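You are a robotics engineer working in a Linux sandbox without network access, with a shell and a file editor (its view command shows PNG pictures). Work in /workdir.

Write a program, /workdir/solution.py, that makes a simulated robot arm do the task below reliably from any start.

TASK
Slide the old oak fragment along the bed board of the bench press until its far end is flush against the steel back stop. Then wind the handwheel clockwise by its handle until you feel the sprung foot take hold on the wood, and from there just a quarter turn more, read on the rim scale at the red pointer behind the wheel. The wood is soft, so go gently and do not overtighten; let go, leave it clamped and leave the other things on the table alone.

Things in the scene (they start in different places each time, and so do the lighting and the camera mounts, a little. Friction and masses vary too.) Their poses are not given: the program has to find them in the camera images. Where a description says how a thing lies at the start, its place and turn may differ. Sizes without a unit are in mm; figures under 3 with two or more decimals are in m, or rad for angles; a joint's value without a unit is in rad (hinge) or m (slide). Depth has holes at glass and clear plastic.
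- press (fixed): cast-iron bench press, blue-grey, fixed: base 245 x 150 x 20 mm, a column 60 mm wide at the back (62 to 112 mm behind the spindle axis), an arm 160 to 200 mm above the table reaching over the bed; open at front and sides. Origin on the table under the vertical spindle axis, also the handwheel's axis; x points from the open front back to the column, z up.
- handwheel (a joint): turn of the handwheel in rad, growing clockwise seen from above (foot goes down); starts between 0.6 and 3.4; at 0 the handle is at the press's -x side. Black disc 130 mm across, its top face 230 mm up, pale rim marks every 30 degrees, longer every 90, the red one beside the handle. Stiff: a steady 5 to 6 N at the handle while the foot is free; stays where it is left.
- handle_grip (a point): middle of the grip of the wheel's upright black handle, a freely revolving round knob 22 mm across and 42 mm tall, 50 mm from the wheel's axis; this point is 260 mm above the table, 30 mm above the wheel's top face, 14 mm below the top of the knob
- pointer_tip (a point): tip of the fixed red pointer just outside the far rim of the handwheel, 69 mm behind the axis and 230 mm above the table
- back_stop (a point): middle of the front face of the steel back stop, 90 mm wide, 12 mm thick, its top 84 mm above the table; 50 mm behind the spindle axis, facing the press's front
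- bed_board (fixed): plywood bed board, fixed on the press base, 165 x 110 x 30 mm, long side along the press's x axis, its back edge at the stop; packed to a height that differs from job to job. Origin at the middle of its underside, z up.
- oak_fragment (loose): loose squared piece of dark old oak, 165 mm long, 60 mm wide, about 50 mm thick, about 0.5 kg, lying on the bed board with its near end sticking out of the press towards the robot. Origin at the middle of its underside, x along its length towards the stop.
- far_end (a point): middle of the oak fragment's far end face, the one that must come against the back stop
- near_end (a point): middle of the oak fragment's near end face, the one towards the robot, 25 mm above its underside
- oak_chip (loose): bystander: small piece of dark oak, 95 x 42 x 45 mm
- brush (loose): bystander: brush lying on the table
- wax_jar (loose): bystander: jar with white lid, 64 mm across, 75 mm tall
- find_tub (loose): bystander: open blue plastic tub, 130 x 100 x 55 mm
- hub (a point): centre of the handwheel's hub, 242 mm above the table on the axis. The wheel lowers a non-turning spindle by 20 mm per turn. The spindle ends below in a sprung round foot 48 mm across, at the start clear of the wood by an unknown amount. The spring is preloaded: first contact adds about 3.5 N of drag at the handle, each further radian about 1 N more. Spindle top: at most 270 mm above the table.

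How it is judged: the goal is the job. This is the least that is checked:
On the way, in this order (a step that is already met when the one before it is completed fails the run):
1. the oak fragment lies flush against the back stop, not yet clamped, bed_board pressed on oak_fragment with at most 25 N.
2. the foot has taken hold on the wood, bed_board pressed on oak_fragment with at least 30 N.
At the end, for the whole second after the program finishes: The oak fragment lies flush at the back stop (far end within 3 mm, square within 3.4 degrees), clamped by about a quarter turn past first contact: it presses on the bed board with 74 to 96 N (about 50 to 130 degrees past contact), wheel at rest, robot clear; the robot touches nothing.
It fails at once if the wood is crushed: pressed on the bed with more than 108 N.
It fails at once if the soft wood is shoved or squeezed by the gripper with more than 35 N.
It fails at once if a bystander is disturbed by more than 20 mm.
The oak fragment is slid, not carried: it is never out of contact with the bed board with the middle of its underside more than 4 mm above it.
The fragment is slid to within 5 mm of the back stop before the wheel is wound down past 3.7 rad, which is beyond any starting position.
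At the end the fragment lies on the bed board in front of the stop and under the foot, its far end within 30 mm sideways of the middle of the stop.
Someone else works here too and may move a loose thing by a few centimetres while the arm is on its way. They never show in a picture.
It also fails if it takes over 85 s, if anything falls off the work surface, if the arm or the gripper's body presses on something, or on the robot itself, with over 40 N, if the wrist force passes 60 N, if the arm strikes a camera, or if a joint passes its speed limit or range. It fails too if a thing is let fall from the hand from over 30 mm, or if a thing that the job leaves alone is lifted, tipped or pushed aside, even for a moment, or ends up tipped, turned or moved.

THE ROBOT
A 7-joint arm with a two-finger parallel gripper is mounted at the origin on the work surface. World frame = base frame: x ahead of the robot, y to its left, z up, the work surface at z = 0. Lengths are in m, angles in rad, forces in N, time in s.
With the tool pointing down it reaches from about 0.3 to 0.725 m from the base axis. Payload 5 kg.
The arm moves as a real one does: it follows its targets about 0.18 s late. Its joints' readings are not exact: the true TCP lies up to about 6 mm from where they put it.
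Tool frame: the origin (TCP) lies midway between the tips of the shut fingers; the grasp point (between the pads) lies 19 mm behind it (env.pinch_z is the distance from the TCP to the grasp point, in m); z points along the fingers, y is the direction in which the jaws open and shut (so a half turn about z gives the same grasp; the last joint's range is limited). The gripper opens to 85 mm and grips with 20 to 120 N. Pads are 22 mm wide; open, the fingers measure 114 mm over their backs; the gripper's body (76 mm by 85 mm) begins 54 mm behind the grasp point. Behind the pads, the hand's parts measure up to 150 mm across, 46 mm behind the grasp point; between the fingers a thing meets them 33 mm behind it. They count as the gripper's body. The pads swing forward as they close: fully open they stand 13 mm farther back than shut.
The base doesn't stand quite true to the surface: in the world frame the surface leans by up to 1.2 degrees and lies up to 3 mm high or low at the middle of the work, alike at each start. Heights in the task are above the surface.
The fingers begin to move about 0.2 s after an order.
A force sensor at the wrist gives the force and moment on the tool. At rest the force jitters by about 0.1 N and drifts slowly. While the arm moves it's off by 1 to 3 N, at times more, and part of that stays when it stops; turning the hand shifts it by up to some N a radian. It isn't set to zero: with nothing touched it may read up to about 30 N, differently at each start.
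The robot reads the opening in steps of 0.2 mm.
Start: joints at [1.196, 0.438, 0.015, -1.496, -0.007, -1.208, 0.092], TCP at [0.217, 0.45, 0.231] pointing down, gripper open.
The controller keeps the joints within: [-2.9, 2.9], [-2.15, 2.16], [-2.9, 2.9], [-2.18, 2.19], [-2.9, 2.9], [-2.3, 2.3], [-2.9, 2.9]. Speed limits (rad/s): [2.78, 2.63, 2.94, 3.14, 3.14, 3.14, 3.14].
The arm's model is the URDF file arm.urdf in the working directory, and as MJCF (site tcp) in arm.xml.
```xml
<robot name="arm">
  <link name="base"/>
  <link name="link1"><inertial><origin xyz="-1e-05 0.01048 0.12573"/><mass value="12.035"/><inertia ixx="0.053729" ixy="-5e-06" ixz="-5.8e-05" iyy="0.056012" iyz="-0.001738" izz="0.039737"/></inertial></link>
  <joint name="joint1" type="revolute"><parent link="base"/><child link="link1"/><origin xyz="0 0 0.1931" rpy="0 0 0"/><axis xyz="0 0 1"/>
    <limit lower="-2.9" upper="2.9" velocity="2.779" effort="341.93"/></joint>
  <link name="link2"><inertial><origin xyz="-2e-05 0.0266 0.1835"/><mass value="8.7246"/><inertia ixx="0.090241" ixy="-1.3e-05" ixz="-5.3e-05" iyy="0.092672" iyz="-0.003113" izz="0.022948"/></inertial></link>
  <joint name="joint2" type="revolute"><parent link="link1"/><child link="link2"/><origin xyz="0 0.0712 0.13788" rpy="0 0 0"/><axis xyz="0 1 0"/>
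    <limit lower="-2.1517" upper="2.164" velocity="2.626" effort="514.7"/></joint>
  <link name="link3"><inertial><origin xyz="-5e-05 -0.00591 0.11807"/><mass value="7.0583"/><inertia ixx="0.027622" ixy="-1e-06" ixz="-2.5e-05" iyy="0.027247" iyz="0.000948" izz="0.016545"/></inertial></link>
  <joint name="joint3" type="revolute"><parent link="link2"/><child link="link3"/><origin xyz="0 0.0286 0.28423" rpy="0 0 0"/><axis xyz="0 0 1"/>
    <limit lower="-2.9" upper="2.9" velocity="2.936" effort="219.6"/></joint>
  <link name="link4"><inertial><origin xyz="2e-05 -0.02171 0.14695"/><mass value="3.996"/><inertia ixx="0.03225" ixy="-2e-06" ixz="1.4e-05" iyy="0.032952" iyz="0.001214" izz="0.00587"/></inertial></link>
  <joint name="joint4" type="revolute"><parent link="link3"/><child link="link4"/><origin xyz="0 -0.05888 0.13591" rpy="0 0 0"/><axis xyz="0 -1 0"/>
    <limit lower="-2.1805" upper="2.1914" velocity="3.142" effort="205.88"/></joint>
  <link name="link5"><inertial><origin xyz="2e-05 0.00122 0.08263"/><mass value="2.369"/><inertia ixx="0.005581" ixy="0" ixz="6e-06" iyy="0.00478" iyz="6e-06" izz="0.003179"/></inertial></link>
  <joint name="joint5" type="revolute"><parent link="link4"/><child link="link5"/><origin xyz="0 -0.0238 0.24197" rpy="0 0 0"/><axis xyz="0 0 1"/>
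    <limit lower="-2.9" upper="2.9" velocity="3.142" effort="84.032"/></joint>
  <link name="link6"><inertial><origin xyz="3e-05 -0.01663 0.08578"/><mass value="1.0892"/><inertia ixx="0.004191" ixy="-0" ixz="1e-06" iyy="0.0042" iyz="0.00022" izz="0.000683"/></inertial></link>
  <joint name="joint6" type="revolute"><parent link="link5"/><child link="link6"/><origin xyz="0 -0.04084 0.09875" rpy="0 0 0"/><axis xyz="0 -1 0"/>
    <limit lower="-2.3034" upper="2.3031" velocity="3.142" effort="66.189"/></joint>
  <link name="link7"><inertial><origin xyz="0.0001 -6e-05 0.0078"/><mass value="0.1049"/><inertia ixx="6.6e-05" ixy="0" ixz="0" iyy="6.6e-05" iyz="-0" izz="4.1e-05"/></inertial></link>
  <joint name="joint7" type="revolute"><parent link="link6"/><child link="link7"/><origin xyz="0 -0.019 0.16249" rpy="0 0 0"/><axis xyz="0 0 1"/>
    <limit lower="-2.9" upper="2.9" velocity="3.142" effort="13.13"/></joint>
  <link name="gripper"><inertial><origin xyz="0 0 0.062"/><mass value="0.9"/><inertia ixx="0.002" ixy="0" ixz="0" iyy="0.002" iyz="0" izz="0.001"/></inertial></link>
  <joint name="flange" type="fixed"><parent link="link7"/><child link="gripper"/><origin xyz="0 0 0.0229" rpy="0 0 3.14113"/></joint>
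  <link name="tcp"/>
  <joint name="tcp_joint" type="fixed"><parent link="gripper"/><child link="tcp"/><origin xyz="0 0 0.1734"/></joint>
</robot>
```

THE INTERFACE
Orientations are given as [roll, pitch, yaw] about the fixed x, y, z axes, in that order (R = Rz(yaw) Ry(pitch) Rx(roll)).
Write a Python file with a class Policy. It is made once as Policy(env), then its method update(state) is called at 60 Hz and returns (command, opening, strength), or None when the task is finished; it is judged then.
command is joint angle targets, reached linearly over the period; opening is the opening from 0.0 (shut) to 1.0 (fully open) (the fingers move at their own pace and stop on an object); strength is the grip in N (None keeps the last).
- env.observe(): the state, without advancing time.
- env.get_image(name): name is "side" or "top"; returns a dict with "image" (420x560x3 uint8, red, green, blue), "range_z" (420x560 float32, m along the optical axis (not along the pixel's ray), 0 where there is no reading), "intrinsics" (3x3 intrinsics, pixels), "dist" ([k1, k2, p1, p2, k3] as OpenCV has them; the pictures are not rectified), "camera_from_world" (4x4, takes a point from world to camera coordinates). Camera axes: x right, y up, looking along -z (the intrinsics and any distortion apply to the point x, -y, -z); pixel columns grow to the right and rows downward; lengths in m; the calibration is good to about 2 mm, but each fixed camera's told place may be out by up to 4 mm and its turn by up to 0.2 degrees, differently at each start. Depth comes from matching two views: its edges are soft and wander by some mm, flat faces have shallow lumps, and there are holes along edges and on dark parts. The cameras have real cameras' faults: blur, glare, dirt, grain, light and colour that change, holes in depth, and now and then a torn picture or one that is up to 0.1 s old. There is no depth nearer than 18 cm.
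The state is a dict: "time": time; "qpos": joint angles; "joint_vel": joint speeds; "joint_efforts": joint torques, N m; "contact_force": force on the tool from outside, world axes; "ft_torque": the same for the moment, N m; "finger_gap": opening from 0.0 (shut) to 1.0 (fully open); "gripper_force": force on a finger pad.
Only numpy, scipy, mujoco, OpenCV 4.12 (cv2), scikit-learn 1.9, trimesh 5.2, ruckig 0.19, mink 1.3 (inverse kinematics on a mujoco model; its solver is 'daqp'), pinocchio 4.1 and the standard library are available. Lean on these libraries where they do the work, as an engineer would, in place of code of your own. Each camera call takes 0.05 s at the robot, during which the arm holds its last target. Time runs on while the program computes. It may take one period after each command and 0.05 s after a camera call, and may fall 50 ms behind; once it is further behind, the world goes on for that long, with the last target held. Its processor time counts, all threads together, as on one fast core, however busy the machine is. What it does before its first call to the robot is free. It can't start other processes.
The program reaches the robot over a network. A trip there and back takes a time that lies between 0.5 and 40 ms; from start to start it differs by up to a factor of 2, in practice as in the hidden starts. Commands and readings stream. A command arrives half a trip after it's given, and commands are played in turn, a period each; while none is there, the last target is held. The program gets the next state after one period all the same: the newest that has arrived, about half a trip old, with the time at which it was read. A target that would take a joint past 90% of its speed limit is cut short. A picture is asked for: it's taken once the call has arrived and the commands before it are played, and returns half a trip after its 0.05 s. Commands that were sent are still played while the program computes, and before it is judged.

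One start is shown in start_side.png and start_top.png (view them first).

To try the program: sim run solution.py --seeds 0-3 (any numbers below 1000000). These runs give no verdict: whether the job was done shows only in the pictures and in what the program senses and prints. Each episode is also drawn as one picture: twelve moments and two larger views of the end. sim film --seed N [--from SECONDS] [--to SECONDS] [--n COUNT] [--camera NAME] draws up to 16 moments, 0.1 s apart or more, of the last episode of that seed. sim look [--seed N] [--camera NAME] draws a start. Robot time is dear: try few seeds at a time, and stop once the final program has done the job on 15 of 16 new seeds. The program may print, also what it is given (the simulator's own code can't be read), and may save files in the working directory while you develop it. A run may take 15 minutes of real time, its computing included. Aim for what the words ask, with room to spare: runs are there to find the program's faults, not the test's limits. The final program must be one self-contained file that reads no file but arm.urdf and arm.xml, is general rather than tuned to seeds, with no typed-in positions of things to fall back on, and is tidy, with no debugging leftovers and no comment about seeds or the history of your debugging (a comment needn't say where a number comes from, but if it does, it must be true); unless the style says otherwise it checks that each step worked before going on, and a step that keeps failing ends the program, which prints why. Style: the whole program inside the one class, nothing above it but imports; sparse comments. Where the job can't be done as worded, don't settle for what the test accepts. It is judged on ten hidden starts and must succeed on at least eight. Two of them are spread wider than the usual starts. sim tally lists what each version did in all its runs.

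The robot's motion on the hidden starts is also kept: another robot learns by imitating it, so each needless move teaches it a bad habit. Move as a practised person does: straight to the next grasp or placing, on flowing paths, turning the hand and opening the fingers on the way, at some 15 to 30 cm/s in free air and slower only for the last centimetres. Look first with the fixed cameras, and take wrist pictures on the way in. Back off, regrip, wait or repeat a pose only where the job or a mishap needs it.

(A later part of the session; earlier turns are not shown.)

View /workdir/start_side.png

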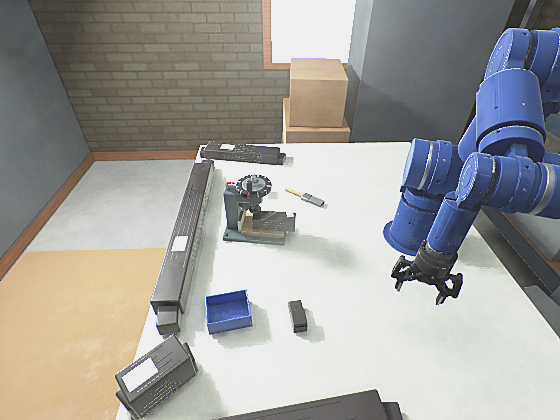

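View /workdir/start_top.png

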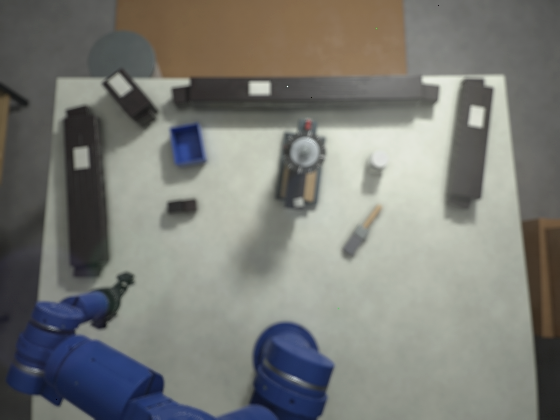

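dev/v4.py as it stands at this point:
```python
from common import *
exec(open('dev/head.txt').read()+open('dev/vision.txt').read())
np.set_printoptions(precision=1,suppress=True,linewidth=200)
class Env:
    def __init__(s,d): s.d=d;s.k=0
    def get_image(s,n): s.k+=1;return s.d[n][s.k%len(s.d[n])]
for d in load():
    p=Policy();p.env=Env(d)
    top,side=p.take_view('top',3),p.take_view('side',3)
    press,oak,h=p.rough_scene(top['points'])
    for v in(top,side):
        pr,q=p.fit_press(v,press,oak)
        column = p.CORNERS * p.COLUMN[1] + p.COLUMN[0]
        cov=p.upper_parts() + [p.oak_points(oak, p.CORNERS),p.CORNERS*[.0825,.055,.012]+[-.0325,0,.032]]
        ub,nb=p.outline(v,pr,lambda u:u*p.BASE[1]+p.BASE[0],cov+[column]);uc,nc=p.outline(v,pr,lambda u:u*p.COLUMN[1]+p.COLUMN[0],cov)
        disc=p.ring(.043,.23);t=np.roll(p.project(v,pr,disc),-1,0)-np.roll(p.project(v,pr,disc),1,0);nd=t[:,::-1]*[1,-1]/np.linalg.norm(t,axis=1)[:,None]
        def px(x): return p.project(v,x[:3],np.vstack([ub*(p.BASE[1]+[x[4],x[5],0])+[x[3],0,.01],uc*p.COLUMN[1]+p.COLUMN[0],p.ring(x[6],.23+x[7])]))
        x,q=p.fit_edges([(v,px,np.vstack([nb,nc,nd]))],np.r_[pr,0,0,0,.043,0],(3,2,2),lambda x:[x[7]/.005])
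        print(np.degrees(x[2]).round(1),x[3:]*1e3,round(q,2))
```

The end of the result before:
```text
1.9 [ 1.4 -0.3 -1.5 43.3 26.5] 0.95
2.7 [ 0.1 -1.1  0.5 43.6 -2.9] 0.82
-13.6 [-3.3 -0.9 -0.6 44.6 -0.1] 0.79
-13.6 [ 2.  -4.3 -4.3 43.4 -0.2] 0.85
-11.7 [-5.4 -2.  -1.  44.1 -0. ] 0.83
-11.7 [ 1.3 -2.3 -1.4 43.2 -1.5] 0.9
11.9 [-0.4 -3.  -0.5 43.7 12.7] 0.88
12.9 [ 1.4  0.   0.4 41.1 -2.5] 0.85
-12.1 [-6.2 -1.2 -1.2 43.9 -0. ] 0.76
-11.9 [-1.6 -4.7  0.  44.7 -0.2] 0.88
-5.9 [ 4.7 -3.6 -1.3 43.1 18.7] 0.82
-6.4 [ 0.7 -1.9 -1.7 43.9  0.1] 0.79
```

```bash
cd /workdir; python - <<'E'
v=open('dev/vision.txt').read()
v=v.replace(''', "shift": np.zeros(3)}''','}').replace(''' + view["shift"]''','')
v=v.replace('''        return self.outline(view, press, lambda unit: self.oak_points(oak, unit), self.upper_parts())
''','''        return self.outline(view, press, lambda unit: self.oak_points(oak, unit), self.upper_parts())
''')
v=v.replace('''            parts.append((view, lambda p''','''            if view["name"] == "top":
                # The label near the end smears into the outline in this blurred view.
                unit, normals = unit[unit[:, 0] > -0.5], normals[unit[:, 0] > -0.5]
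            parts.append((view, lambda p''')
v=v.replace('''view = {"K": np.array(shots[0]["intrinsics"], float), "dist": np.array(shots[0]["dist"], float),
                "red": self.red_channel(shots)}''','''view = {"name": name, "K": np.array(shots[0]["intrinsics"], float),
                "dist": np.array(shots[0]["dist"], float), "red": self.red_channel(shots)}''')
v=v.replace('''[self.oak_points(oak, self.CORNERS)]''','''[self.oak_points(oak, self.CORNERS), self.CORNERS * self.BED[1] + self.BED[0]]''')
head='''from itertools import product

import cv2
import mink
import mujoco
import numpy as np
from ruckig import InputParameter, Ruckig, Trajectory
from scipy.interpolate import BSpline
from scipy.ndimage import gaussian_filter1d, map_coordinates
from scipy.optimize import least_squares
from scipy.spatial import ConvexHull, cKDTree
from scipy.spatial.transform import Rotation


class Policy:
    """Slides the oak to the press's back stop, then winds the foot a quarter turn past first contact.

    Hand poses are (x, y, z, yaw, tilt) in the press's frame; tilt swings the fingertips forward
    about the jaw axis. Boxes are (middle, half size) in the same frame.
    """

    DT = 1 / 60
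    OAK = np.array([0.165, 0.060, 0.050])
    BASE = np.array([[0.0, 0.0, 0.010], [0.1225, 0.075, 0.010]])
    BED = np.array([[-0.0325, 0.0, 0.032], [0.0825, 0.055, 0.012]])
    COLUMN = np.array([[0.087, 0.0, 0.110], [0.025, 0.030, 0.090]])
    ARM = np.array([[0.020, 0.0, 0.180], [0.045, 0.028, 0.020]])
    CORNERS = np.array(list(product((-1.0, 1.0), repeat=3)))
    STOP_X = 0.050
    WHEEL_RADIUS, PALE_RADIUS, WHEEL_TOP, CRANK = 0.065, 0.0435, 0.230, 0.050
    GRIP_HEIGHT, KNOB_WIDTH = 0.265, 0.022
    STROKE, PAD_HALF = 0.085, 0.011

    class Abort(Exception):
        pass

    def __init__(self, env):
        self.env = env
        self.model = mujoco.MjModel.from_xml_path("arm.xml")
        self.ik, self.fk = mink.Configuration(self.model), mink.Configuration(self.model)
        self.tcp_task = mink.FrameTask("tcp", "site", position_cost=1.0, orientation_cost=0.3)
        self.elbow_task = mink.PostureTask(self.model, cost=[0, 0, 0.01, 0, 0, 0, 0], gain=0.05)
        self.elbow_task.set_target(np.zeros(7))
        self.limits = [mink.ConfigurationLimit(self.model, min_distance_from_limits=0.03),
                       mink.VelocityLimit(self.model, {f"joint{i}": 2.0 for i in range(1, 8)})]
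        self.state = env.observe()
        self.ik.update(np.array(self.state["qpos"]))
        self.opening, self.strength = 1.0, 20.0
        self.velocity = np.zeros(5)
        self.steps = self.job()

    def update(self, state):
        self.state = state
        try:
            pose = next(self.steps)
        except StopIteration:
            return None
        except self.Abort as reason:
            print(f"Stopped: {reason}")
            return None
        self.velocity, self.pose = (pose - self.pose) / self.DT, pose.copy()
        return self.solve_ik(pose), self.opening, self.strength

    def require(self, condition, reason):
        if not condition:
            raise self.Abort(reason)

    # ---------------------------------------------------------------- the job

    def job(self):
        self.survey()
        yield from self.approach_oak()
        yield from self.slide_oak()
        yield from self.take_handle()
        yield from self.wind()
        yield from self.let_go()

    def survey(self):
        top, self.side = self.take_view("top", 3), self.take_view("side", 3)
        views = [top, self.side]
        press, oak, bearing = self.rough_scene(top["points"])
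        for view in views:
            view["press"], share = self.fit_press(view, press, oak)
        self.oak, share = self.fit_oak(views, oak, 0.002)
        press = np.mean([view["press"] for view in views], axis=0)
        self.bearing = self.read_rim(views, bearing) - press[2]
        table = self.plane_frame(np.mean([view["plane"] for view in views], axis=0))
        self.axes = table[:3, :3] @ self.rot_z(press[2])
        self.origin = table[:3, :3] @ [press[0], press[1], 0.0] + table[:3, 3]
        tool_x = self.axes.T @ self.ik.get_transform_frame_to_world("tcp", "site").rotation().as_matrix()[:, 0]
        self.pose = np.r_[self.tcp(), np.arctan2(tool_x[1], tool_x[0]), 0.0]
        print("survey", press.round(4), self.oak.round(4), self.bearing.round(3), share)

    def look_at_oak(self):
        self.side["red"] = self.red_channel([self.env.get_image("side")])
        self.oak, share = self.fit_oak([self.side], self.oak, 0.0002)
        print("look", self.state["time"], self.oak.round(4), share)

    def push_pose(self, near, yaw, back=0.0):
        """Both fingertips square to an end face whose middle is at near, back metres short of it."""
        xy = near - (self.PAD_HALF + back) * np.array([np.cos(yaw), np.sin(yaw)])
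        # Lean away from the wheel as far as the elbow's range allows.
        reach = np.linalg.norm((self.origin + self.axes[:, :2] @ xy)[:2])
        return np.r_[xy, self.oak[3] + 0.020, yaw, np.clip((reach - 0.375) / 0.36, -0.15, 0.12)]

    def near_end(self):
        return self.oak_points(self.oak, np.array([-1.0, 0.0, 0.0]))[:2]

    def approach_oak(self):
        self.opening = 0.028 / self.STROKE
        lookout = self.push_pose(self.near_end(), self.oak[2], 0.035) + [0, 0.02, 0.055, 0, 0]
        yield from self.move([lookout + [0, 0.12, 0.09, 0, 0], lookout], 0.30, 0.08)
        self.look_at_oak()
        near, yaw = self.near_end(), self.oak[2]
        yield from self.move([self.push_pose(near, yaw, 0.04), self.push_pose(near, yaw, 0.012)], 0.15, 0.03)

    def slide_oak(self):
        near, yaw = self.near_end(), self.oak[2]
        gap = self.STOP_X - self.OAK[0] - near[0]
        swing = np.sin(yaw) * (0.14 + gap / 2)
        self.zero = self.force()
        travel, speed = -0.012, 0.03
        while (self.zero - self.force())[0] < 8.0:
            self.require(travel < gap + 0.025, "the back stop was not felt")
            speed = np.clip((gap - 0.004 - travel) * 2.0, 0.006, 0.03)
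            travel += speed * self.DT
            done = self.ease((travel - 0.002) / max(gap - 0.006, 0.008))
            yield self.push_pose(near + [travel, min(travel, 0) * np.tan(yaw) + swing * done], yaw * (1 - done))
        self.axis = np.array([self.tcp()[0] + self.PAD_HALF + self.OAK[0] - self.STOP_X, 0.0])
        print("stop", self.state["time"], self.axis, travel - gap)
        self.look_at_oak()

    def take_handle(self):
        outward = np.array([np.cos(self.bearing), np.sin(self.bearing)])
        # Turn the jaws so that neither finger has to pass between the knob and the spindle.
        radial = (self.bearing + np.pi / 2) % np.pi - np.pi / 2
        yaw, tilt = np.sign(radial) * max(abs(radial) - 0.7, 0.0), 0.33
        tip = self.hand_axes(yaw, tilt)[:, 2] * self.env.pinch_z
        grasp = np.r_[np.r_[self.axis * 0.6 + self.CRANK * outward, self.GRIP_HEIGHT] + tip, yaw, tilt]
        back = self.pose + [-0.025, 0, 0.005, 0, 0]
        rise = np.r_[back[:2], 0.32, yaw / 2, tilt / 2]
        above = grasp + [0, 0, 0.085, 0, 0]
        route = self.move([back, back + [0, 0, 0.08, 0, 0], rise, above, grasp + [0, 0, 0.035, 0, 0], grasp], 0.28, 0.0)
        for pose in route:
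            if pose[2] > 0.15:
                self.opening = 0.052 / self.STROKE
            yield pose
        yield from self.hold(0.25)
        self.zero = self.force()
        self.opening, self.strength = 0.0, 30.0
        pose = self.pose.copy()
        for _ in range(60):
            pose[:3] += 0.0004 * self.DT * (self.force() - self.zero)
            yield pose
        print("grip", self.state["time"], self.state["finger_gap"] * self.STROKE, self.force() - self.zero, pose - grasp)

    def wind(self):
        pose, bearing = self.pose.copy(), self.bearing
        centre = pose[:2] - self.CRANK * np.array([np.cos(bearing), np.sin(bearing)])
        rate, goal, turns, drags = 0.0, None, [], []
        felt = bearing
        while goal is None or bearing > goal:
            arm = self.tcp()[:2] - centre
            felt += (np.arctan2(arm[1], arm[0]) - felt + np.pi) % (2 * np.pi) - np.pi
            outward = arm / np.linalg.norm(arm)
            force = self.force() - self.zero
            self.require(np.linalg.norm(force) < 35, "the handle binds")
            turns.append(self.bearing - felt)
            drags.append(force[:2] @ [-outward[1], outward[0]])
            self.dbg = [turns[-1], drags[-1], force[:2] @ outward, *centre]
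            centre += 0.0003 * self.DT * (force[:2] @ outward) * outward
            pose[2] += 0.0002 * self.DT * force[2]
            if goal is None:
                t, d = np.array(turns), np.array(drags)
                new, old = t > t[-1] - 0.2, (t > max(t[-1] - 0.8, 0.3)) & (t < t[-1] - 0.3)
                if old.sum() > 10 and np.median(d[new]) - np.median(d[old]) > 2.5:
                    goal = self.bearing - (t[-1] - 0.15) - np.pi / 2
                    print("contact", self.state["time"], t[-1], np.pi - felt)
                self.require(t[-1] < 16, "no contact")
            rate = min(rate + 2.0 * self.DT, 1.0, np.inf if goal is None else np.sqrt(4 * (bearing - goal)) + 0.02)
            bearing -= rate * self.DT
            pose[:2] = centre + self.CRANK * np.array([np.cos(bearing), np.sin(bearing)])
            yield pose
        yield from self.hold(0.2)

    def let_go(self):
        self.opening = 0.042 / self.STROKE
        yield from self.hold(0.45)
        yield from self.move([self.pose + [0, 0, 0.05, 0, 0], self.pose + [-0.03, 0, 0.08, 0, 0]], 0.2, 0.0)
        yield from self.hold(0.2)

    # ---------------------------------------------------------------- motion

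    def hand_axes(self, yaw, tilt):
        return Rotation.from_euler("xyz", [np.pi, -tilt, yaw]).as_matrix()

    def solve_ik(self, pose):
        rotation = mink.SO3.from_matrix(self.axes @ self.hand_axes(pose[3], pose[4]))
        self.tcp_task.set_target(mink.SE3.from_rotation_and_translation(rotation, self.origin + self.axes @ pose[:3]))
        rates = mink.solve_ik(self.ik, [self.tcp_task, self.elbow_task], self.DT, "daqp", 1e-5, limits=self.limits)
        self.ik.integrate_inplace(rates, self.DT)
        return self.ik.q.copy()

    def tcp(self):
        self.fk.update(np.array(self.state["qpos"]))
        return (self.fk.data.site("tcp").xpos - self.origin) @ self.axes

    def force(self):
        return np.array(self.state["contact_force"]) @ self.axes

    @staticmethod
    def ease(x):
        x = np.clip(x, 0.0, 1.0)
        return x * x * (3 - 2 * x)

    def hold(self, seconds):
        for _ in range(round(seconds / self.DT)):
            yield self.pose

    def move(self, controls, top_speed, end_speed):
        """Follow a B-spline that starts along the present motion and ends at the last control pose."""
        metric = np.array([1.0, 1.0, 1.0, 0.1, 0.1])
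        speed = np.linalg.norm(self.velocity * metric)
        lead = [self.pose + 0.2 * self.velocity] if speed > 0.02 else []
        controls = np.array([self.pose] + lead + controls)
        degree = min(3, len(controls) - 1)
        knots = np.r_[np.zeros(degree), np.linspace(0, 1, len(controls) - degree + 1), np.ones(degree)]
        curve, grid = BSpline(knots, controls, degree), np.linspace(0, 1, 400)
        arc = np.r_[0, np.cumsum(np.linalg.norm(np.diff(curve(grid), axis=0) * metric, axis=1))]
        order, timing = InputParameter(1), Trajectory(1)
        order.current_position, order.current_velocity = [0.0], [speed if lead else 0.0]
        order.target_position, order.target_velocity = [arc[-1]], [end_speed]
        order.max_velocity, order.max_acceleration, order.max_jerk = [top_speed], [0.6], [4.0]
        Ruckig(1).calculate(order, timing)
        for t in np.linspace(0, timing.duration, max(round(timing.duration / self.DT), 1) + 1)[1:]:
            yield curve(np.interp(timing.at_time(t)[0][0], arc, grid))

'''
open('solution.py','w').write(head+v)
E
cat > dev/logger.txt <<'E'

_Base=Policy
class Policy(_Base):
    def __init__(s,env):
        import time
        s.log=[];s.shots=[];s.dbg=[0]*5;s.tag=None
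        class E:
            pinch_z=env.pinch_z
            def observe(e): return env.observe()
            def get_image(e,n):
                im=env.get_image(n);s.shots.append((n,s.state['time'],im));return im
        s.real=env
        _Base.__init__(s,E())
    def update(s,st):
        import pickle
        r=_Base.update(s,st)
        g=s.steps.gi_yieldfrom
        if r is not None: s.log.append(dict(st,cmd=r[0],pose=s.pose.copy(),tcp=s.tcp(),F=s.force(),dbg=list(s.dbg),ph=g.__name__ if g else '',op=r[1]))
        else:
            end=[(n,s.real.get_image(n)) for n in('side','side','side','top')]
            tag='%d'%(abs(s.origin[0]*1e7)%1e6);print('tag',tag)
            pickle.dump(dict(log=s.log,shots=s.shots,end=end,origin=s.origin,axes=s.axes),open('/workdir/logs/%s.pkl'%tag,'wb'))
        return r
E
mkdir -p logs; cat > dev/run.sh <<'E'
cd /workdir; cat solution.py dev/logger.txt > dev/logged.py; sim run dev/logged.py --seeds $1 | tee -a dev/runs.txt
E
time sh dev/run.sh 0-1; ls pics
```

```text
seed 0: ran (13.56 s)
  peaks (forces smoothed over 0.04 s; joint_speed as a share of its limit): {'wrist_N': 36.58, 'joint_speed': 0.26}
  printed:
    survey [ 0.638  -0.0854 -0.2395] [-0.0597  0.0069 -0.1064  0.0407] 0.13 0.84
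    look 2.8 [-0.0587  0.007  -0.1149  0.0407] 0.7456140350877193
    stop 7.725 [0.00791574 0.        ] 0.00951709782080528
    look 7.725 [-0.0435  0.0001 -0.0153  0.0407] 0.7456140350877193
    grip 11.375 0.02106586651053864 [-4.22033316  2.39113669  7.90123601] [-0.00096339  0.00060065  0.00179937  0.          0.        ]
    Stopped: the handle binds
    tag 378621
seed 1: ran (15.51 s)
  peaks (forces smoothed over 0.04 s; joint_speed as a share of its limit): {'wrist_N': 49.16, 'joint_speed': 0.4}
  printed:
    survey [0.6493 0.0238 0.2124] [-0.0644 -0.0076  0.0066  0.0453] 1.634 0.8120805369127517
    look 2.7583 [-0.0635 -0.008   0.0128  0.0453] 0.9363636363636364
    stop 7.8083 [0.00692371 0.        ] 0.009158141866843147
    look 7.8083 [-0.0681 -0.0091 -0.0076  0.0453] 0.5272727272727272
    grip 11.3583 0.02106586651053864 [-5.64792563  2.92518686 15.41732816] [-0.00118539  0.00072282  0.00348427  0.          0.        ]
    Stopped: the handle binds
    tag 491862
seed 0 drawn, picture: /workdir/pics/film_8_0.png
seed 1 drawn, picture: /workdir/pics/film_8_1.png
2 run
film_8_0.png
film_8_1.png

real	0m18.772s
user	0m0.038s
sys	0m0.004s
```

View /workdir/pics/film_8_0.png

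```bash
cd /workdir; cat > dev/dump.py <<'E'
import pickle,sys,numpy as np
np.set_printoptions(precision=1,suppress=True,linewidth=220,floatmode='fixed')
L=pickle.load(open('logs/%s.pkl'%sys.argv[1],'rb'))['log']
a,b,k=float(sys.argv[2]),float(sys.argv[3]),int(sys.argv[4])
F0=L[0]['F']
for l in [l for l in L if a<=l['time']<=b][::k]:
    print('%.2f'%l['time'],l['ph'][:6],l['pose'][:3]*1e3,(l['tcp']-l['pose'][:3])*1e3,l['F']-F0,(l['ft_torque']-L[0]['ft_torque'])*10,'%.1f %.1f'%(l['finger_gap']*85,l['gripper_force']),np.array(l['dbg'])*[57.3,1,1,1e3,1e3])
E
python dev/dump.py 378621 0 20 6
```

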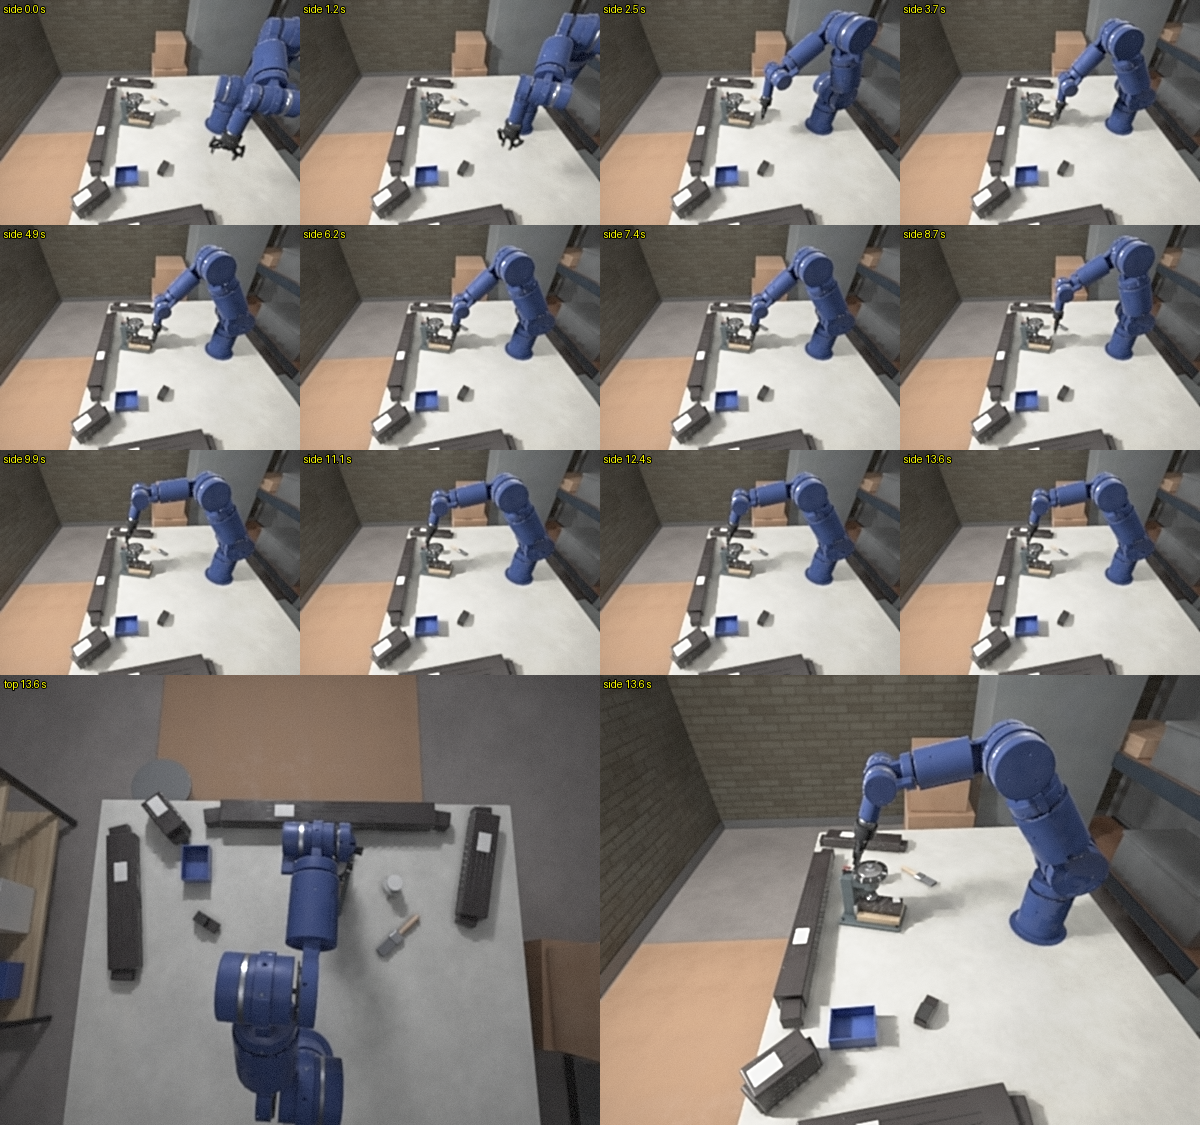

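```text
0.00 approa [-540.0  417.8  229.0] [-0.0  0.0  0.0] [0.0 0.0 0.0] [0.0 0.0 0.0] 85.0 0.0 [0.0 0.0 0.0 0.0 0.0]
0.50 approa [-539.2  417.2  228.9] [-0.8  1.2  0.4] [ 0.1 -0.4 -0.2] [-0.1  0.1 -0.1] 85.0 0.0 [0.0 0.0 0.0 0.0 0.0]
0.60 approa [-535.0  414.1  228.6] [-6.2  5.4  2.6] [-0.5 -0.2  0.2] [-0.0  0.1  0.1] 85.0 0.0 [0.0 0.0 0.0 0.0 0.0]
0.70 approa [-526.2  407.6  228.0] [-14.0  11.8   2.6] [-0.7 -0.3 -0.5] [ 0.0 -0.0 -0.1] 75.1 0.0 [0.0 0.0 0.0 0.0 0.0]
0.80 approa [-512.8  397.7  227.0] [-22.9  19.2   2.7] [-1.1  1.1  0.6] [ 0.8  0.1 -0.1] 61.2 0.0 [0.0 0.0 0.0 0.0 0.0]
0.90 approa [-494.9  384.4  225.6] [-31.2  22.1  -0.4] [-0.8 -0.2 -0.5] [0.3 0.2 0.0] 46.3 0.0 [0.0 0.0 0.0 0.0 0.0]
1.00 approa [-473.4  368.0  223.7] [-38.2  27.1  -0.7] [-0.1  0.6 -1.0] [0.2 0.2 0.1] 30.7 0.0 [0.0 0.0 0.0 0.0 0.0]
1.10 approa [-450.9  350.6  221.4] [-42.7  31.5   1.8] [-0.0  0.3 -0.1] [-0.0  0.0  0.3] 28.0 0.0 [0.0 0.0 0.0 0.0 0.0]
1.20 approa [-428.6  332.9  218.9] [-44.6  33.9   3.5] [ 0.8  1.3 -0.3] [-0.2 -0.1  0.0] 28.0 0.0 [0.0 0.0 0.0 0.0 0.0]
1.30 approa [-406.5  315.0  216.1] [-45.4  35.0   4.1] [-0.4 -0.4 -0.2] [-0.3  0.2  0.1] 28.0 0.0 [0.0 0.0 0.0 0.0 0.0]
1.40 approa [-384.6  296.8  213.0] [-46.1  35.9   4.6] [ 0.0  1.3 -0.5] [-0.2  0.6  0.1] 28.0 0.0 [0.0 0.0 0.0 0.0 0.0]
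1.50 approa [-363.0  278.2  209.5] [-45.6  36.7   5.4] [ 0.8  0.8 -0.0] [-0.7  0.3  0.2] 28.0 0.0 [0.0 0.0 0.0 0.0 0.0]
1.60 approa [-341.7  259.4  205.5] [-45.0  37.5   6.2] [0.7 0.8 0.3] [-0.5  0.4  0.2] 28.0 0.0 [0.0 0.0 0.0 0.0 0.0]
1.70 approa [-320.8  240.1  201.1] [-44.4  38.3   7.1] [ 1.1 -0.2 -0.1] [-0.7  0.6  0.4] 28.0 0.0 [0.0 0.0 0.0 0.0 0.0]
1.80 approa [-300.4  220.3  196.2] [-43.5  39.3   8.2] [ 0.4  0.0 -0.4] [-0.8  1.2  0.4] 28.0 0.0 [0.0 0.0 0.0 0.0 0.0]
1.90 approa [-280.5  200.1  190.5] [-42.4  40.5  10.6] [ 1.7 -0.3  0.0] [-0.8  1.0  0.4] 28.0 0.0 [0.0 0.0 0.0 0.0 0.0]
2.00 approa [-261.4  179.3  184.1] [-40.6  42.2  14.5] [ 1.5 -0.8  0.7] [-0.7  1.1  0.5] 28.0 0.0 [0.0 0.0 0.0 0.0 0.0]
2.10 approa [-243.3  157.8  176.7] [-38.5  43.8  17.6] [ 1.2 -0.6  1.1] [-0.8  1.5  0.7] 28.0 0.0 [0.0 0.0 0.0 0.0 0.0]
2.20 approa [-226.4  135.5  168.1] [-36.2  45.2  19.7] [ 0.6 -1.4  0.4] [-0.7  1.5  0.7] 28.0 0.0 [0.0 0.0 0.0 0.0 0.0]
2.30 approa [-211.4  112.4  158.0] [-33.0  46.6  22.1] [1.3 0.1 0.9] [-0.6  1.5  0.8] 28.0 0.0 [0.0 0.0 0.0 0.0 0.0]
2.40 approa [-199.5   89.6  146.7] [-27.9  46.9  24.8] [ 1.8 -0.9 -0.3] [-0.4  1.6  0.6] 28.0 0.0 [0.0 0.0 0.0 0.0 0.0]
2.50 approa [-192.2   70.3  135.7] [-20.2  43.0  25.8] [ 1.4 -1.3  0.2] [-0.5  1.7  0.9] 28.0 0.0 [0.0 0.0 0.0 0.0 0.0]
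2.60 approa [-188.8   55.9  126.5] [-12.2  34.6  23.9] [ 1.8 -2.1  0.1] [-0.8  1.8  0.9] 28.0 0.0 [0.0 0.0 0.0 0.0 0.0]
2.70 approa [-187.7   46.3  119.9] [-6.1 23.9 19.8] [ 1.8 -0.9 -0.6] [-0.6  1.9  0.8] 28.0 0.0 [0.0 0.0 0.0 0.0 0.0]
2.80 approa [-187.5   39.6  114.8] [-2.6 14.6 15.8] [ 2.3 -1.5 -0.7] [-0.6  2.0  0.8] 28.0 0.0 [0.0 0.0 0.0 0.0 0.0]
2.98 approa [-187.6   34.4  107.5] [-0.2  4.6 12.5] [ 1.6 -2.0  0.1] [-0.6  2.1  0.9] 28.0 0.0 [0.0 0.0 0.0 0.0 0.0]
3.08 approa [-187.3   29.5   95.7] [ 0.5  8.6 19.7] [ 1.8 -0.7  0.8] [-0.1  1.9  0.9] 28.0 0.0 [0.0 0.0 0.0 0.0 0.0]
3.17 approa [-185.2   25.5   81.6] [-1.2 10.2 26.1] [ 1.5 -1.2  0.2] [0.0 1.9 0.9] 28.0 0.0 [0.0 0.0 0.0 0.0 0.0]
3.27 approa [-179.7   22.2   68.8] [-6.6  8.4 27.2] [ 1.6 -1.2  0.6] [-0.3  2.1  0.7] 28.0 0.0 [0.0 0.0 0.0 0.0 0.0]
3.38 approa [-171.2   20.2   62.1] [-13.1   5.7  20.7] [ 1.0 -2.0 -0.3] [-0.3  2.2  0.7] 28.0 0.0 [0.0 0.0 0.0 0.0 0.0]
3.48 approa [-165.7   19.4   60.8] [-16.7   2.1   8.8] [ 1.3 -1.3 -0.7] [-0.4  2.2  0.8] 28.0 0.0 [0.0 0.0 0.0 0.0 0.0]
3.58 slide_ [-162.6   19.0   60.7] [-14.5  -0.1   0.6] [ 1.5 -1.7 -0.7] [-0.2  2.1  0.7] 28.0 0.0 [0.0 0.0 0.0 0.0 0.0]
3.67 slide_ [-159.6   18.7   60.7] [-9.0  0.2 -1.0] [ 1.5 -1.4 -0.2] [-0.1  1.8  0.9] 28.0 0.0 [0.0 0.0 0.0 0.0 0.0]
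3.77 slide_ [-156.6   18.3   60.7] [-5.8  0.9  0.1] [ 1.7 -1.5  0.3] [-0.2  1.9  0.9] 28.0 0.0 [0.0 0.0 0.0 0.0 0.0]
3.88 slide_ [-153.6   18.0   60.7] [-3.7  1.7  1.2] [ 1.8 -1.2  0.3] [-0.3  2.0  1.0] 28.0 0.0 [0.0 0.0 0.0 0.0 0.0]
3.98 slide_ [-150.6   17.7   60.7] [-4.1  1.4  1.3] [ 1.5 -1.4  0.3] [-0.2  2.1  0.7] 28.0 0.0 [0.0 0.0 0.0 0.0 0.0]
4.08 slide_ [-147.6   17.2   60.7] [-4.6  1.2  0.7] [ 1.6 -1.3  0.4] [-0.2  2.0  0.9] 28.0 0.0 [0.0 0.0 0.0 0.0 0.0]
4.17 slide_ [-144.6   14.7   60.7] [-5.3  2.9  0.2] [-3.0  0.2  3.2] [4.5 8.2 1.7] 28.0 2.2 [0.0 0.0 0.0 0.0 0.0]
4.28 slide_ [-141.9   11.4   60.7] [-5.4  5.0  0.0] [-3.0  0.5  5.0] [5.2 8.5 1.8] 28.0 2.5 [0.0 0.0 0.0 0.0 0.0]
4.38 slide_ [-139.8    8.3   60.7] [-4.7  6.2  0.0] [-3.4  1.0  4.7] [5.5 7.9 1.8] 28.0 2.4 [0.0 0.0 0.0 0.0 0.0]
4.47 slide_ [-138.0    5.7   60.7] [-3.9  5.6  0.1] [-2.4  1.3  3.7] [5.1 7.4 1.9] 28.0 2.1 [0.0 0.0 0.0 0.0 0.0]
4.58 slide_ [-136.5    3.8   60.7] [-3.2  4.2  0.1] [-2.3  0.7  3.5] [4.9 6.9 1.9] 28.0 2.0 [0.0 0.0 0.0 0.0 0.0]
4.67 slide_ [-135.3    2.3   60.7] [-2.6  3.0  0.1] [-2.5  0.3  3.8] [4.8 7.3 1.9] 28.0 2.0 [0.0 0.0 0.0 0.0 0.0]
4.78 slide_ [-134.3    1.3   60.7] [-2.2  2.2  0.1] [-3.1  0.2  4.8] [5.1 7.8 2.0] 28.0 2.3 [0.0 0.0 0.0 0.0 0.0]
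4.88 slide_ [-133.5    0.6   60.7] [-1.9  1.9  0.0] [-2.8 -0.0  4.2] [4.6 8.0 1.8] 28.0 2.2 [0.0 0.0 0.0 0.0 0.0]
4.97 slide_ [-132.9    0.0   60.7] [-1.7  1.8 -0.1] [-3.7  0.2  5.4] [5.1 9.2 2.0] 28.0 2.6 [0.0 0.0 0.0 0.0 0.0]
5.08 slide_ [-132.3   -0.3   60.7] [-1.5  1.8 -0.1] [-3.6 -0.2  4.5] [4.3 9.4 1.8] 28.0 2.6 [0.0 0.0 0.0 0.0 0.0]
5.17 slide_ [-131.7   -0.7   60.7] [-1.4  1.9 -0.2] [-3.9 -0.5  5.4] [4.3 9.2 2.0] 28.0 2.6 [0.0 0.0 0.0 0.0 0.0]
5.28 slide_ [-131.1   -0.9   60.7] [-1.5  2.0 -0.2] [-4.4 -0.4  6.6] [ 4.3 10.1  1.9] 28.0 2.9 [0.0 0.0 0.0 0.0 0.0]
5.38 slide_ [-130.5   -1.0   60.7] [-1.5  2.1 -0.2] [-4.6 -0.1  7.0] [ 4.5 10.5  2.0] 28.0 3.0 [0.0 0.0 0.0 0.0 0.0]
5.47 slide_ [-129.9   -1.0   60.7] [-1.5  2.2 -0.3] [-3.5 -0.6  4.7] [3.3 9.0 1.6] 28.0 2.4 [0.0 0.0 0.0 0.0 0.0]
5.58 slide_ [-129.3   -1.0   60.7] [-1.4  2.3 -0.3] [-3.8 -0.6  5.3] [3.3 9.6 1.8] 28.0 2.7 [0.0 0.0 0.0 0.0 0.0]
5.67 slide_ [-128.7   -1.0   60.7] [-1.5  2.4 -0.4] [-4.0 -0.7  6.8] [ 3.4 10.2  1.9] 28.0 2.9 [0.0 0.0 0.0 0.0 0.0]
5.78 slide_ [-128.1   -1.0   60.7] [-1.5  2.6 -0.4] [-4.3 -1.0  7.2] [ 3.3 10.6  1.7] 28.0 3.0 [0.0 0.0 0.0 0.0 0.0]
5.88 slide_ [-127.5   -1.0   60.7] [-1.4  2.8 -0.4] [-3.3 -1.1  5.0] [2.3 9.3 1.5] 28.0 2.5 [0.0 0.0 0.0 0.0 0.0]
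5.97 slide_ [-126.9   -1.0   60.7] [-1.5  2.9 -0.5] [-4.2 -0.9  6.3] [ 2.5 10.4  1.4] 28.0 2.8 [0.0 0.0 0.0 0.0 0.0]
6.08 slide_ [-126.3   -1.0   60.7] [-1.5  3.0 -0.5] [-3.5 -0.9  4.8] [2.1 9.4 1.2] 28.0 2.5 [0.0 0.0 0.0 0.0 0.0]
6.17 slide_ [-125.7   -1.0   60.7] [-1.5  3.1 -0.5] [-3.8 -1.0  5.3] [2.0 9.9 1.1] 28.0 2.6 [0.0 0.0 0.0 0.0 0.0]
6.28 slide_ [-125.1   -1.0   60.7] [-1.5  3.2 -0.5] [-4.1 -1.0  5.9] [ 2.2 10.2  0.8] 28.0 2.8 [0.0 0.0 0.0 0.0 0.0]
6.38 slide_ [-124.5   -1.0   60.7] [-1.5  3.2 -0.5] [-3.8 -0.9  5.5] [ 2.0 10.3  0.9] 28.0 2.8 [0.0 0.0 0.0 0.0 0.0]
6.47 slide_ [-123.9   -1.0   60.7] [-1.5  3.2 -0.5] [-4.3 -0.8  6.2] [ 1.9 10.5  0.7] 28.0 2.8 [0.0 0.0 0.0 0.0 0.0]
6.58 slide_ [-123.3   -1.0   60.7] [-1.5  3.3 -0.5] [-3.8 -1.2  5.0] [ 1.7 10.0  1.0] 28.0 2.6 [0.0 0.0 0.0 0.0 0.0]
6.67 slide_ [-122.7   -1.0   60.7] [-1.5  3.3 -0.5] [-4.0 -1.1  6.0] [ 1.6 10.4  0.8] 28.0 2.8 [0.0 0.0 0.0 0.0 0.0]
6.78 slide_ [-122.1   -1.0   60.7] [-1.5  3.3 -0.5] [-4.0 -1.3  5.8] [ 1.8 10.5  0.9] 28.0 2.8 [0.0 0.0 0.0 0.0 0.0]
6.88 slide_ [-121.5   -1.0   60.7] [-1.5  3.3 -0.5] [-4.1 -1.3  5.9] [ 1.8 10.3  0.6] 28.0 2.8 [0.0 0.0 0.0 0.0 0.0]
6.97 slide_ [-120.9   -1.0   60.7] [-1.5  3.3 -0.5] [-4.2 -1.0  6.0] [ 1.6 10.7  0.7] 28.0 2.8 [0.0 0.0 0.0 0.0 0.0]
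7.08 slide_ [-120.3   -1.0   60.7] [-1.5  3.4 -0.5] [-4.2 -1.1  6.1] [ 1.6 10.7  0.6] 28.0 2.8 [0.0 0.0 0.0 0.0 0.0]
7.17 slide_ [-119.7   -1.0   60.7] [-1.5  3.4 -0.5] [-4.5 -0.9  6.0] [ 1.7 10.7  0.6] 28.0 2.9 [0.0 0.0 0.0 0.0 0.0]
7.28 slide_ [-119.1   -1.0   60.7] [-1.5  3.4 -0.5] [-4.2 -1.0  6.0] [ 1.8 10.9  0.7] 28.0 2.9 [0.0 0.0 0.0 0.0 0.0]
7.38 slide_ [-118.5   -1.0   60.7] [-1.6  3.4 -0.5] [-3.9 -0.9  6.3] [ 1.5 10.8  0.6] 28.0 2.9 [0.0 0.0 0.0 0.0 0.0]
7.47 slide_ [-117.9   -1.0   60.7] [-1.6  3.4 -0.5] [-4.3 -1.0  6.3] [ 1.7 11.1  0.6] 28.0 2.9 [0.0 0.0 0.0 0.0 0.0]
7.58 slide_ [-117.3   -1.0   60.7] [-1.6  3.4 -0.5] [-4.3 -1.0  6.5] [ 1.8 10.9  0.5] 28.0 3.0 [0.0 0.0 0.0 0.0 0.0]
7.67 slide_ [-116.7   -1.0   60.7] [-1.6  3.4 -0.5] [-4.5 -1.1  6.6] [ 1.7 11.0  0.6] 28.0 3.0 [0.0 0.0 0.0 0.0 0.0]
7.84 take_h [-116.7   -1.0   60.7] [-1.3  3.3 -0.7] [-9.1 -0.2 10.3] [ 5.2 18.2  0.9] 28.0 5.4 [0.0 0.0 0.0 0.0 0.0]
7.94 take_h [-119.4   -1.0   61.5] [ 1.5  3.3 -1.6] [-9.9 -0.1 11.4] [ 5.1 19.2  0.9] 28.0 5.7 [0.0 0.0 0.0 0.0 0.0]
8.04 take_h [-126.7   -1.0   65.7] [ 8.7  3.3 -5.8] [-9.9 -0.4 11.2] [ 4.5 19.2  0.8] 28.0 5.7 [0.0 0.0 0.0 0.0 0.0]
8.14 take_h [-134.6   -1.0   77.5] [ 15.0   3.0 -18.1] [ 2.3 -1.1  0.2] [-0.5  1.2  0.9] 28.0 0.0 [0.0 0.0 0.0 0.0 0.0]
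8.24 take_h [-139.3   -1.0   97.3] [ 12.3   1.1 -35.1] [ 1.4 -1.0 -0.7] [-0.3  2.0  0.8] 28.0 0.0 [0.0 0.0 0.0 0.0 0.0]
8.34 take_h [-141.2   -1.0  122.9] [  6.5  -0.6 -47.4] [ 0.7 -1.8  0.3] [-0.5  2.1  0.9] 28.0 0.0 [0.0 0.0 0.0 0.0 0.0]
8.44 take_h [-141.5   -1.0  150.7] [  1.9  -1.0 -54.4] [ 0.9 -1.6 -0.1] [-0.5  1.8  0.8] 28.0 0.0 [0.0 0.0 0.0 0.0 0.0]
8.54 take_h [-141.3   -1.0  178.6] [ -2.6  -1.6 -58.8] [ 1.3 -1.1 -0.5] [-0.1  2.1  0.7] 28.0 0.0 [0.0 0.0 0.0 0.0 0.0]
8.64 take_h [-140.2   -1.0  206.4] [ -3.2  -1.8 -59.4] [ 1.8 -2.6 -0.3] [-0.5  1.8  0.7] 28.0 0.0 [0.0 0.0 0.0 0.0 0.0]
8.74 take_h [-136.6   -0.9  234.1] [ -5.7  -2.1 -59.1] [ 2.3 -1.0  0.7] [-0.2  2.1  0.8] 38.7 0.0 [0.0 0.0 0.0 0.0 0.0]
8.84 take_h [-129.1   -0.6  260.9] [-11.6  -2.6 -58.0] [ 0.9 -1.1 -0.3] [-0.4  2.2  0.8] 51.5 0.0 [0.0 0.0 0.0 0.0 0.0]
8.94 take_h [-115.3   -0.1  285.0] [-21.1  -2.9 -54.4] [ 0.6 -2.0 -0.1] [-0.5  2.3  0.9] 52.0 0.0 [0.0 0.0 0.0 0.0 0.0]
9.04 take_h [-94.4   0.7 303.1] [-33.8  -2.3 -45.6] [ 0.7 -1.7  1.3] [-0.5  2.6  0.8] 52.0 0.0 [0.0 0.0 0.0 0.0 0.0]
9.14 take_h [-69.1   1.7 314.4] [-44.9  -0.3 -31.7] [ 1.5 -0.8  1.3] [-0.2  2.9  0.6] 52.0 0.0 [0.0 0.0 0.0 0.0 0.0]
9.24 take_h [-42.1   2.7 320.7] [-51.6   0.4 -15.7] [ 1.1 -0.9  0.8] [-0.2  2.9  0.9] 52.0 0.0 [0.0 0.0 0.0 0.0 0.0]
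9.34 take_h [-14.4   3.7 322.9] [-55.2  -0.3  -4.6] [ 1.7 -0.7  1.0] [-0.3  3.1  1.0] 52.0 0.0 [0.0 0.0 0.0 0.0 0.0]
9.44 take_h [ 13.3   4.7 320.9] [-56.8  -1.3   3.6] [ 1.1 -0.8  2.1] [-0.3  3.1  0.9] 52.0 0.0 [0.0 0.0 0.0 0.0 0.0]
9.54 take_h [ 39.5   5.7 312.2] [-55.8  -1.9  14.1] [ 1.9 -1.0 -0.3] [-0.0  3.4  1.2] 52.0 0.0 [0.0 0.0 0.0 0.0 0.0]
9.64 take_h [ 55.7   6.3 293.0] [-46.1  -1.9  30.6] [ 3.7 -1.7  1.9] [-0.4  3.0  1.2] 52.0 0.0 [0.0 0.0 0.0 0.0 0.0]
9.74 take_h [ 59.7   6.5 273.2] [-27.2  -0.9  39.7] [ 2.3 -1.2  1.6] [-0.1  2.9  1.2] 52.0 0.0 [0.0 0.0 0.0 0.0 0.0]
9.84 take_h [ 60.3   6.5 258.8] [-12.4   0.5  35.9] [ 2.1 -1.0  1.0] [-0.2  3.4  1.1] 52.0 0.0 [0.0 0.0 0.0 0.0 0.0]
9.94 take_h [ 60.4   6.5 250.4] [-4.9  2.2 27.9] [ 1.8 -0.4 -0.3] [0.1 3.7 1.0] 52.0 0.0 [0.0 0.0 0.0 0.0 0.0]
10.04 take_h [ 60.4   6.5 247.5] [-3.4  2.9 17.5] [ 1.2 -0.5 -0.2] [-0.1  4.2  1.2] 52.0 0.0 [0.0 0.0 0.0 0.0 0.0]
10.14 take_h [ 60.4   6.5 247.3] [-2.0  2.8  9.8] [ 1.5 -0.7 -0.1] [-0.1  3.9  1.0] 52.0 0.0 [0.0 0.0 0.0 0.0 0.0]
10.24 take_h [ 60.4   6.5 247.3] [-1.0  2.7  5.2] [ 1.2 -1.0  0.7] [0.0 4.1 1.1] 52.0 0.0 [0.0 0.0 0.0 0.0 0.0]
10.34 take_h [ 60.4   6.5 247.3] [-0.3  2.6  2.8] [ 1.7 -1.2  0.3] [-0.1  3.9  1.2] 52.0 0.0 [0.0 0.0 0.0 0.0 0.0]
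10.44 take_h [ 60.4   6.5 247.3] [-0.1  2.5  1.4] [ 1.4 -0.8  0.7] [0.1 3.9 1.3] 52.0 0.0 [0.0 0.0 0.0 0.0 0.0]
10.54 take_h [ 60.4   6.5 247.3] [-0.1  1.8  0.8] [ 1.8 -1.0  0.7] [0.2 3.8 1.2] 52.0 0.0 [0.0 0.0 0.0 0.0 0.0]
10.64 take_h [ 60.4   6.5 247.3] [-0.0  0.8  0.6] [ 1.6 -1.5  0.4] [-0.0  4.0  1.1] 46.1 0.0 [0.0 0.0 0.0 0.0 0.0]
10.74 take_h [ 60.4   6.5 247.3] [-0.0  0.3  0.4] [ 1.8 -1.2  0.6] [-0.0  3.9  1.2] 31.5 0.0 [0.0 0.0 0.0 0.0 0.0]
10.84 take_h [ 60.3   6.5 247.4] [ 0.1 -0.2  0.2] [-2.2  1.0  9.2] [3.5 5.4 2.2] 21.1 35.9 [0.0 0.0 0.0 0.0 0.0]
10.94 take_h [ 60.1   6.6 247.8] [ 0.3 -0.3 -0.1] [-2.4  1.6  8.7] [5.0 5.5 2.9] 21.1 35.9 [0.0 0.0 0.0 0.0 0.0]
11.04 take_h [ 60.0   6.7 248.1] [ 0.4 -0.4 -0.4] [-2.6  1.6  8.8] [4.8 5.6 2.6] 21.1 35.9 [0.0 0.0 0.0 0.0 0.0]
11.14 take_h [ 59.8   6.8 248.4] [ 0.6 -0.5 -0.8] [-2.7  1.3  8.8] [4.9 5.6 2.5] 21.1 35.9 [0.0 0.0 0.0 0.0 0.0]
11.24 take_h [ 59.6   6.9 248.7] [ 0.8 -0.6 -1.1] [-2.4  1.7  8.5] [4.9 5.7 2.7] 21.1 35.9 [0.0 0.0 0.0 0.0 0.0]
11.34 take_h [ 59.5   7.1 249.1] [ 1.0 -0.7 -1.4] [-2.5  1.7  8.5] [4.5 5.7 2.5] 21.1 35.9 [0.0 0.0 0.0 0.0 0.0]
11.44 wind [ 59.4   6.7 249.2] [ 1.0 -0.3 -1.6] [-2.5  1.4  8.7] [4.8 5.7 2.5] 21.1 35.9 [ 1.0  3.0 -3.9  9.8  0.6]
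11.54 wind [ 59.4   5.2 249.4] [ 1.0  1.1 -1.7] [-2.5  1.5  8.6] [4.7 5.7 2.5] 21.1 35.9 [ 1.0  3.1 -3.9  9.7  0.6]
11.64 wind [ 59.5   2.8 249.6] [ 0.9  3.5 -1.9] [-2.8  1.3  8.9] [4.6 5.8 2.5] 21.1 35.9 [ 1.0  3.0 -4.2  9.5  0.6]
11.74 wind [ 59.4  -0.6 249.7] [ 1.1  6.2 -2.1] [-2.5  4.4  9.2] [10.6  4.4  4.2] 21.1 36.0 [ 1.8  6.0 -3.7  9.4  0.6]
11.84 wind [ 59.0  -5.0 249.9] [ 1.8  8.2 -2.3] [-2.6  5.6 13.0] [12.5  1.2  4.8] 21.1 36.4 [ 4.5  7.0 -4.0  9.3  0.5]
11.94 wind [ 58.0 -10.0 250.4] [ 2.9  9.2 -3.0] [-4.7  6.1 29.8] [11.6 -3.7  4.7] 21.1 38.2 [ 8.9  7.1 -6.6  9.2  0.5]
```

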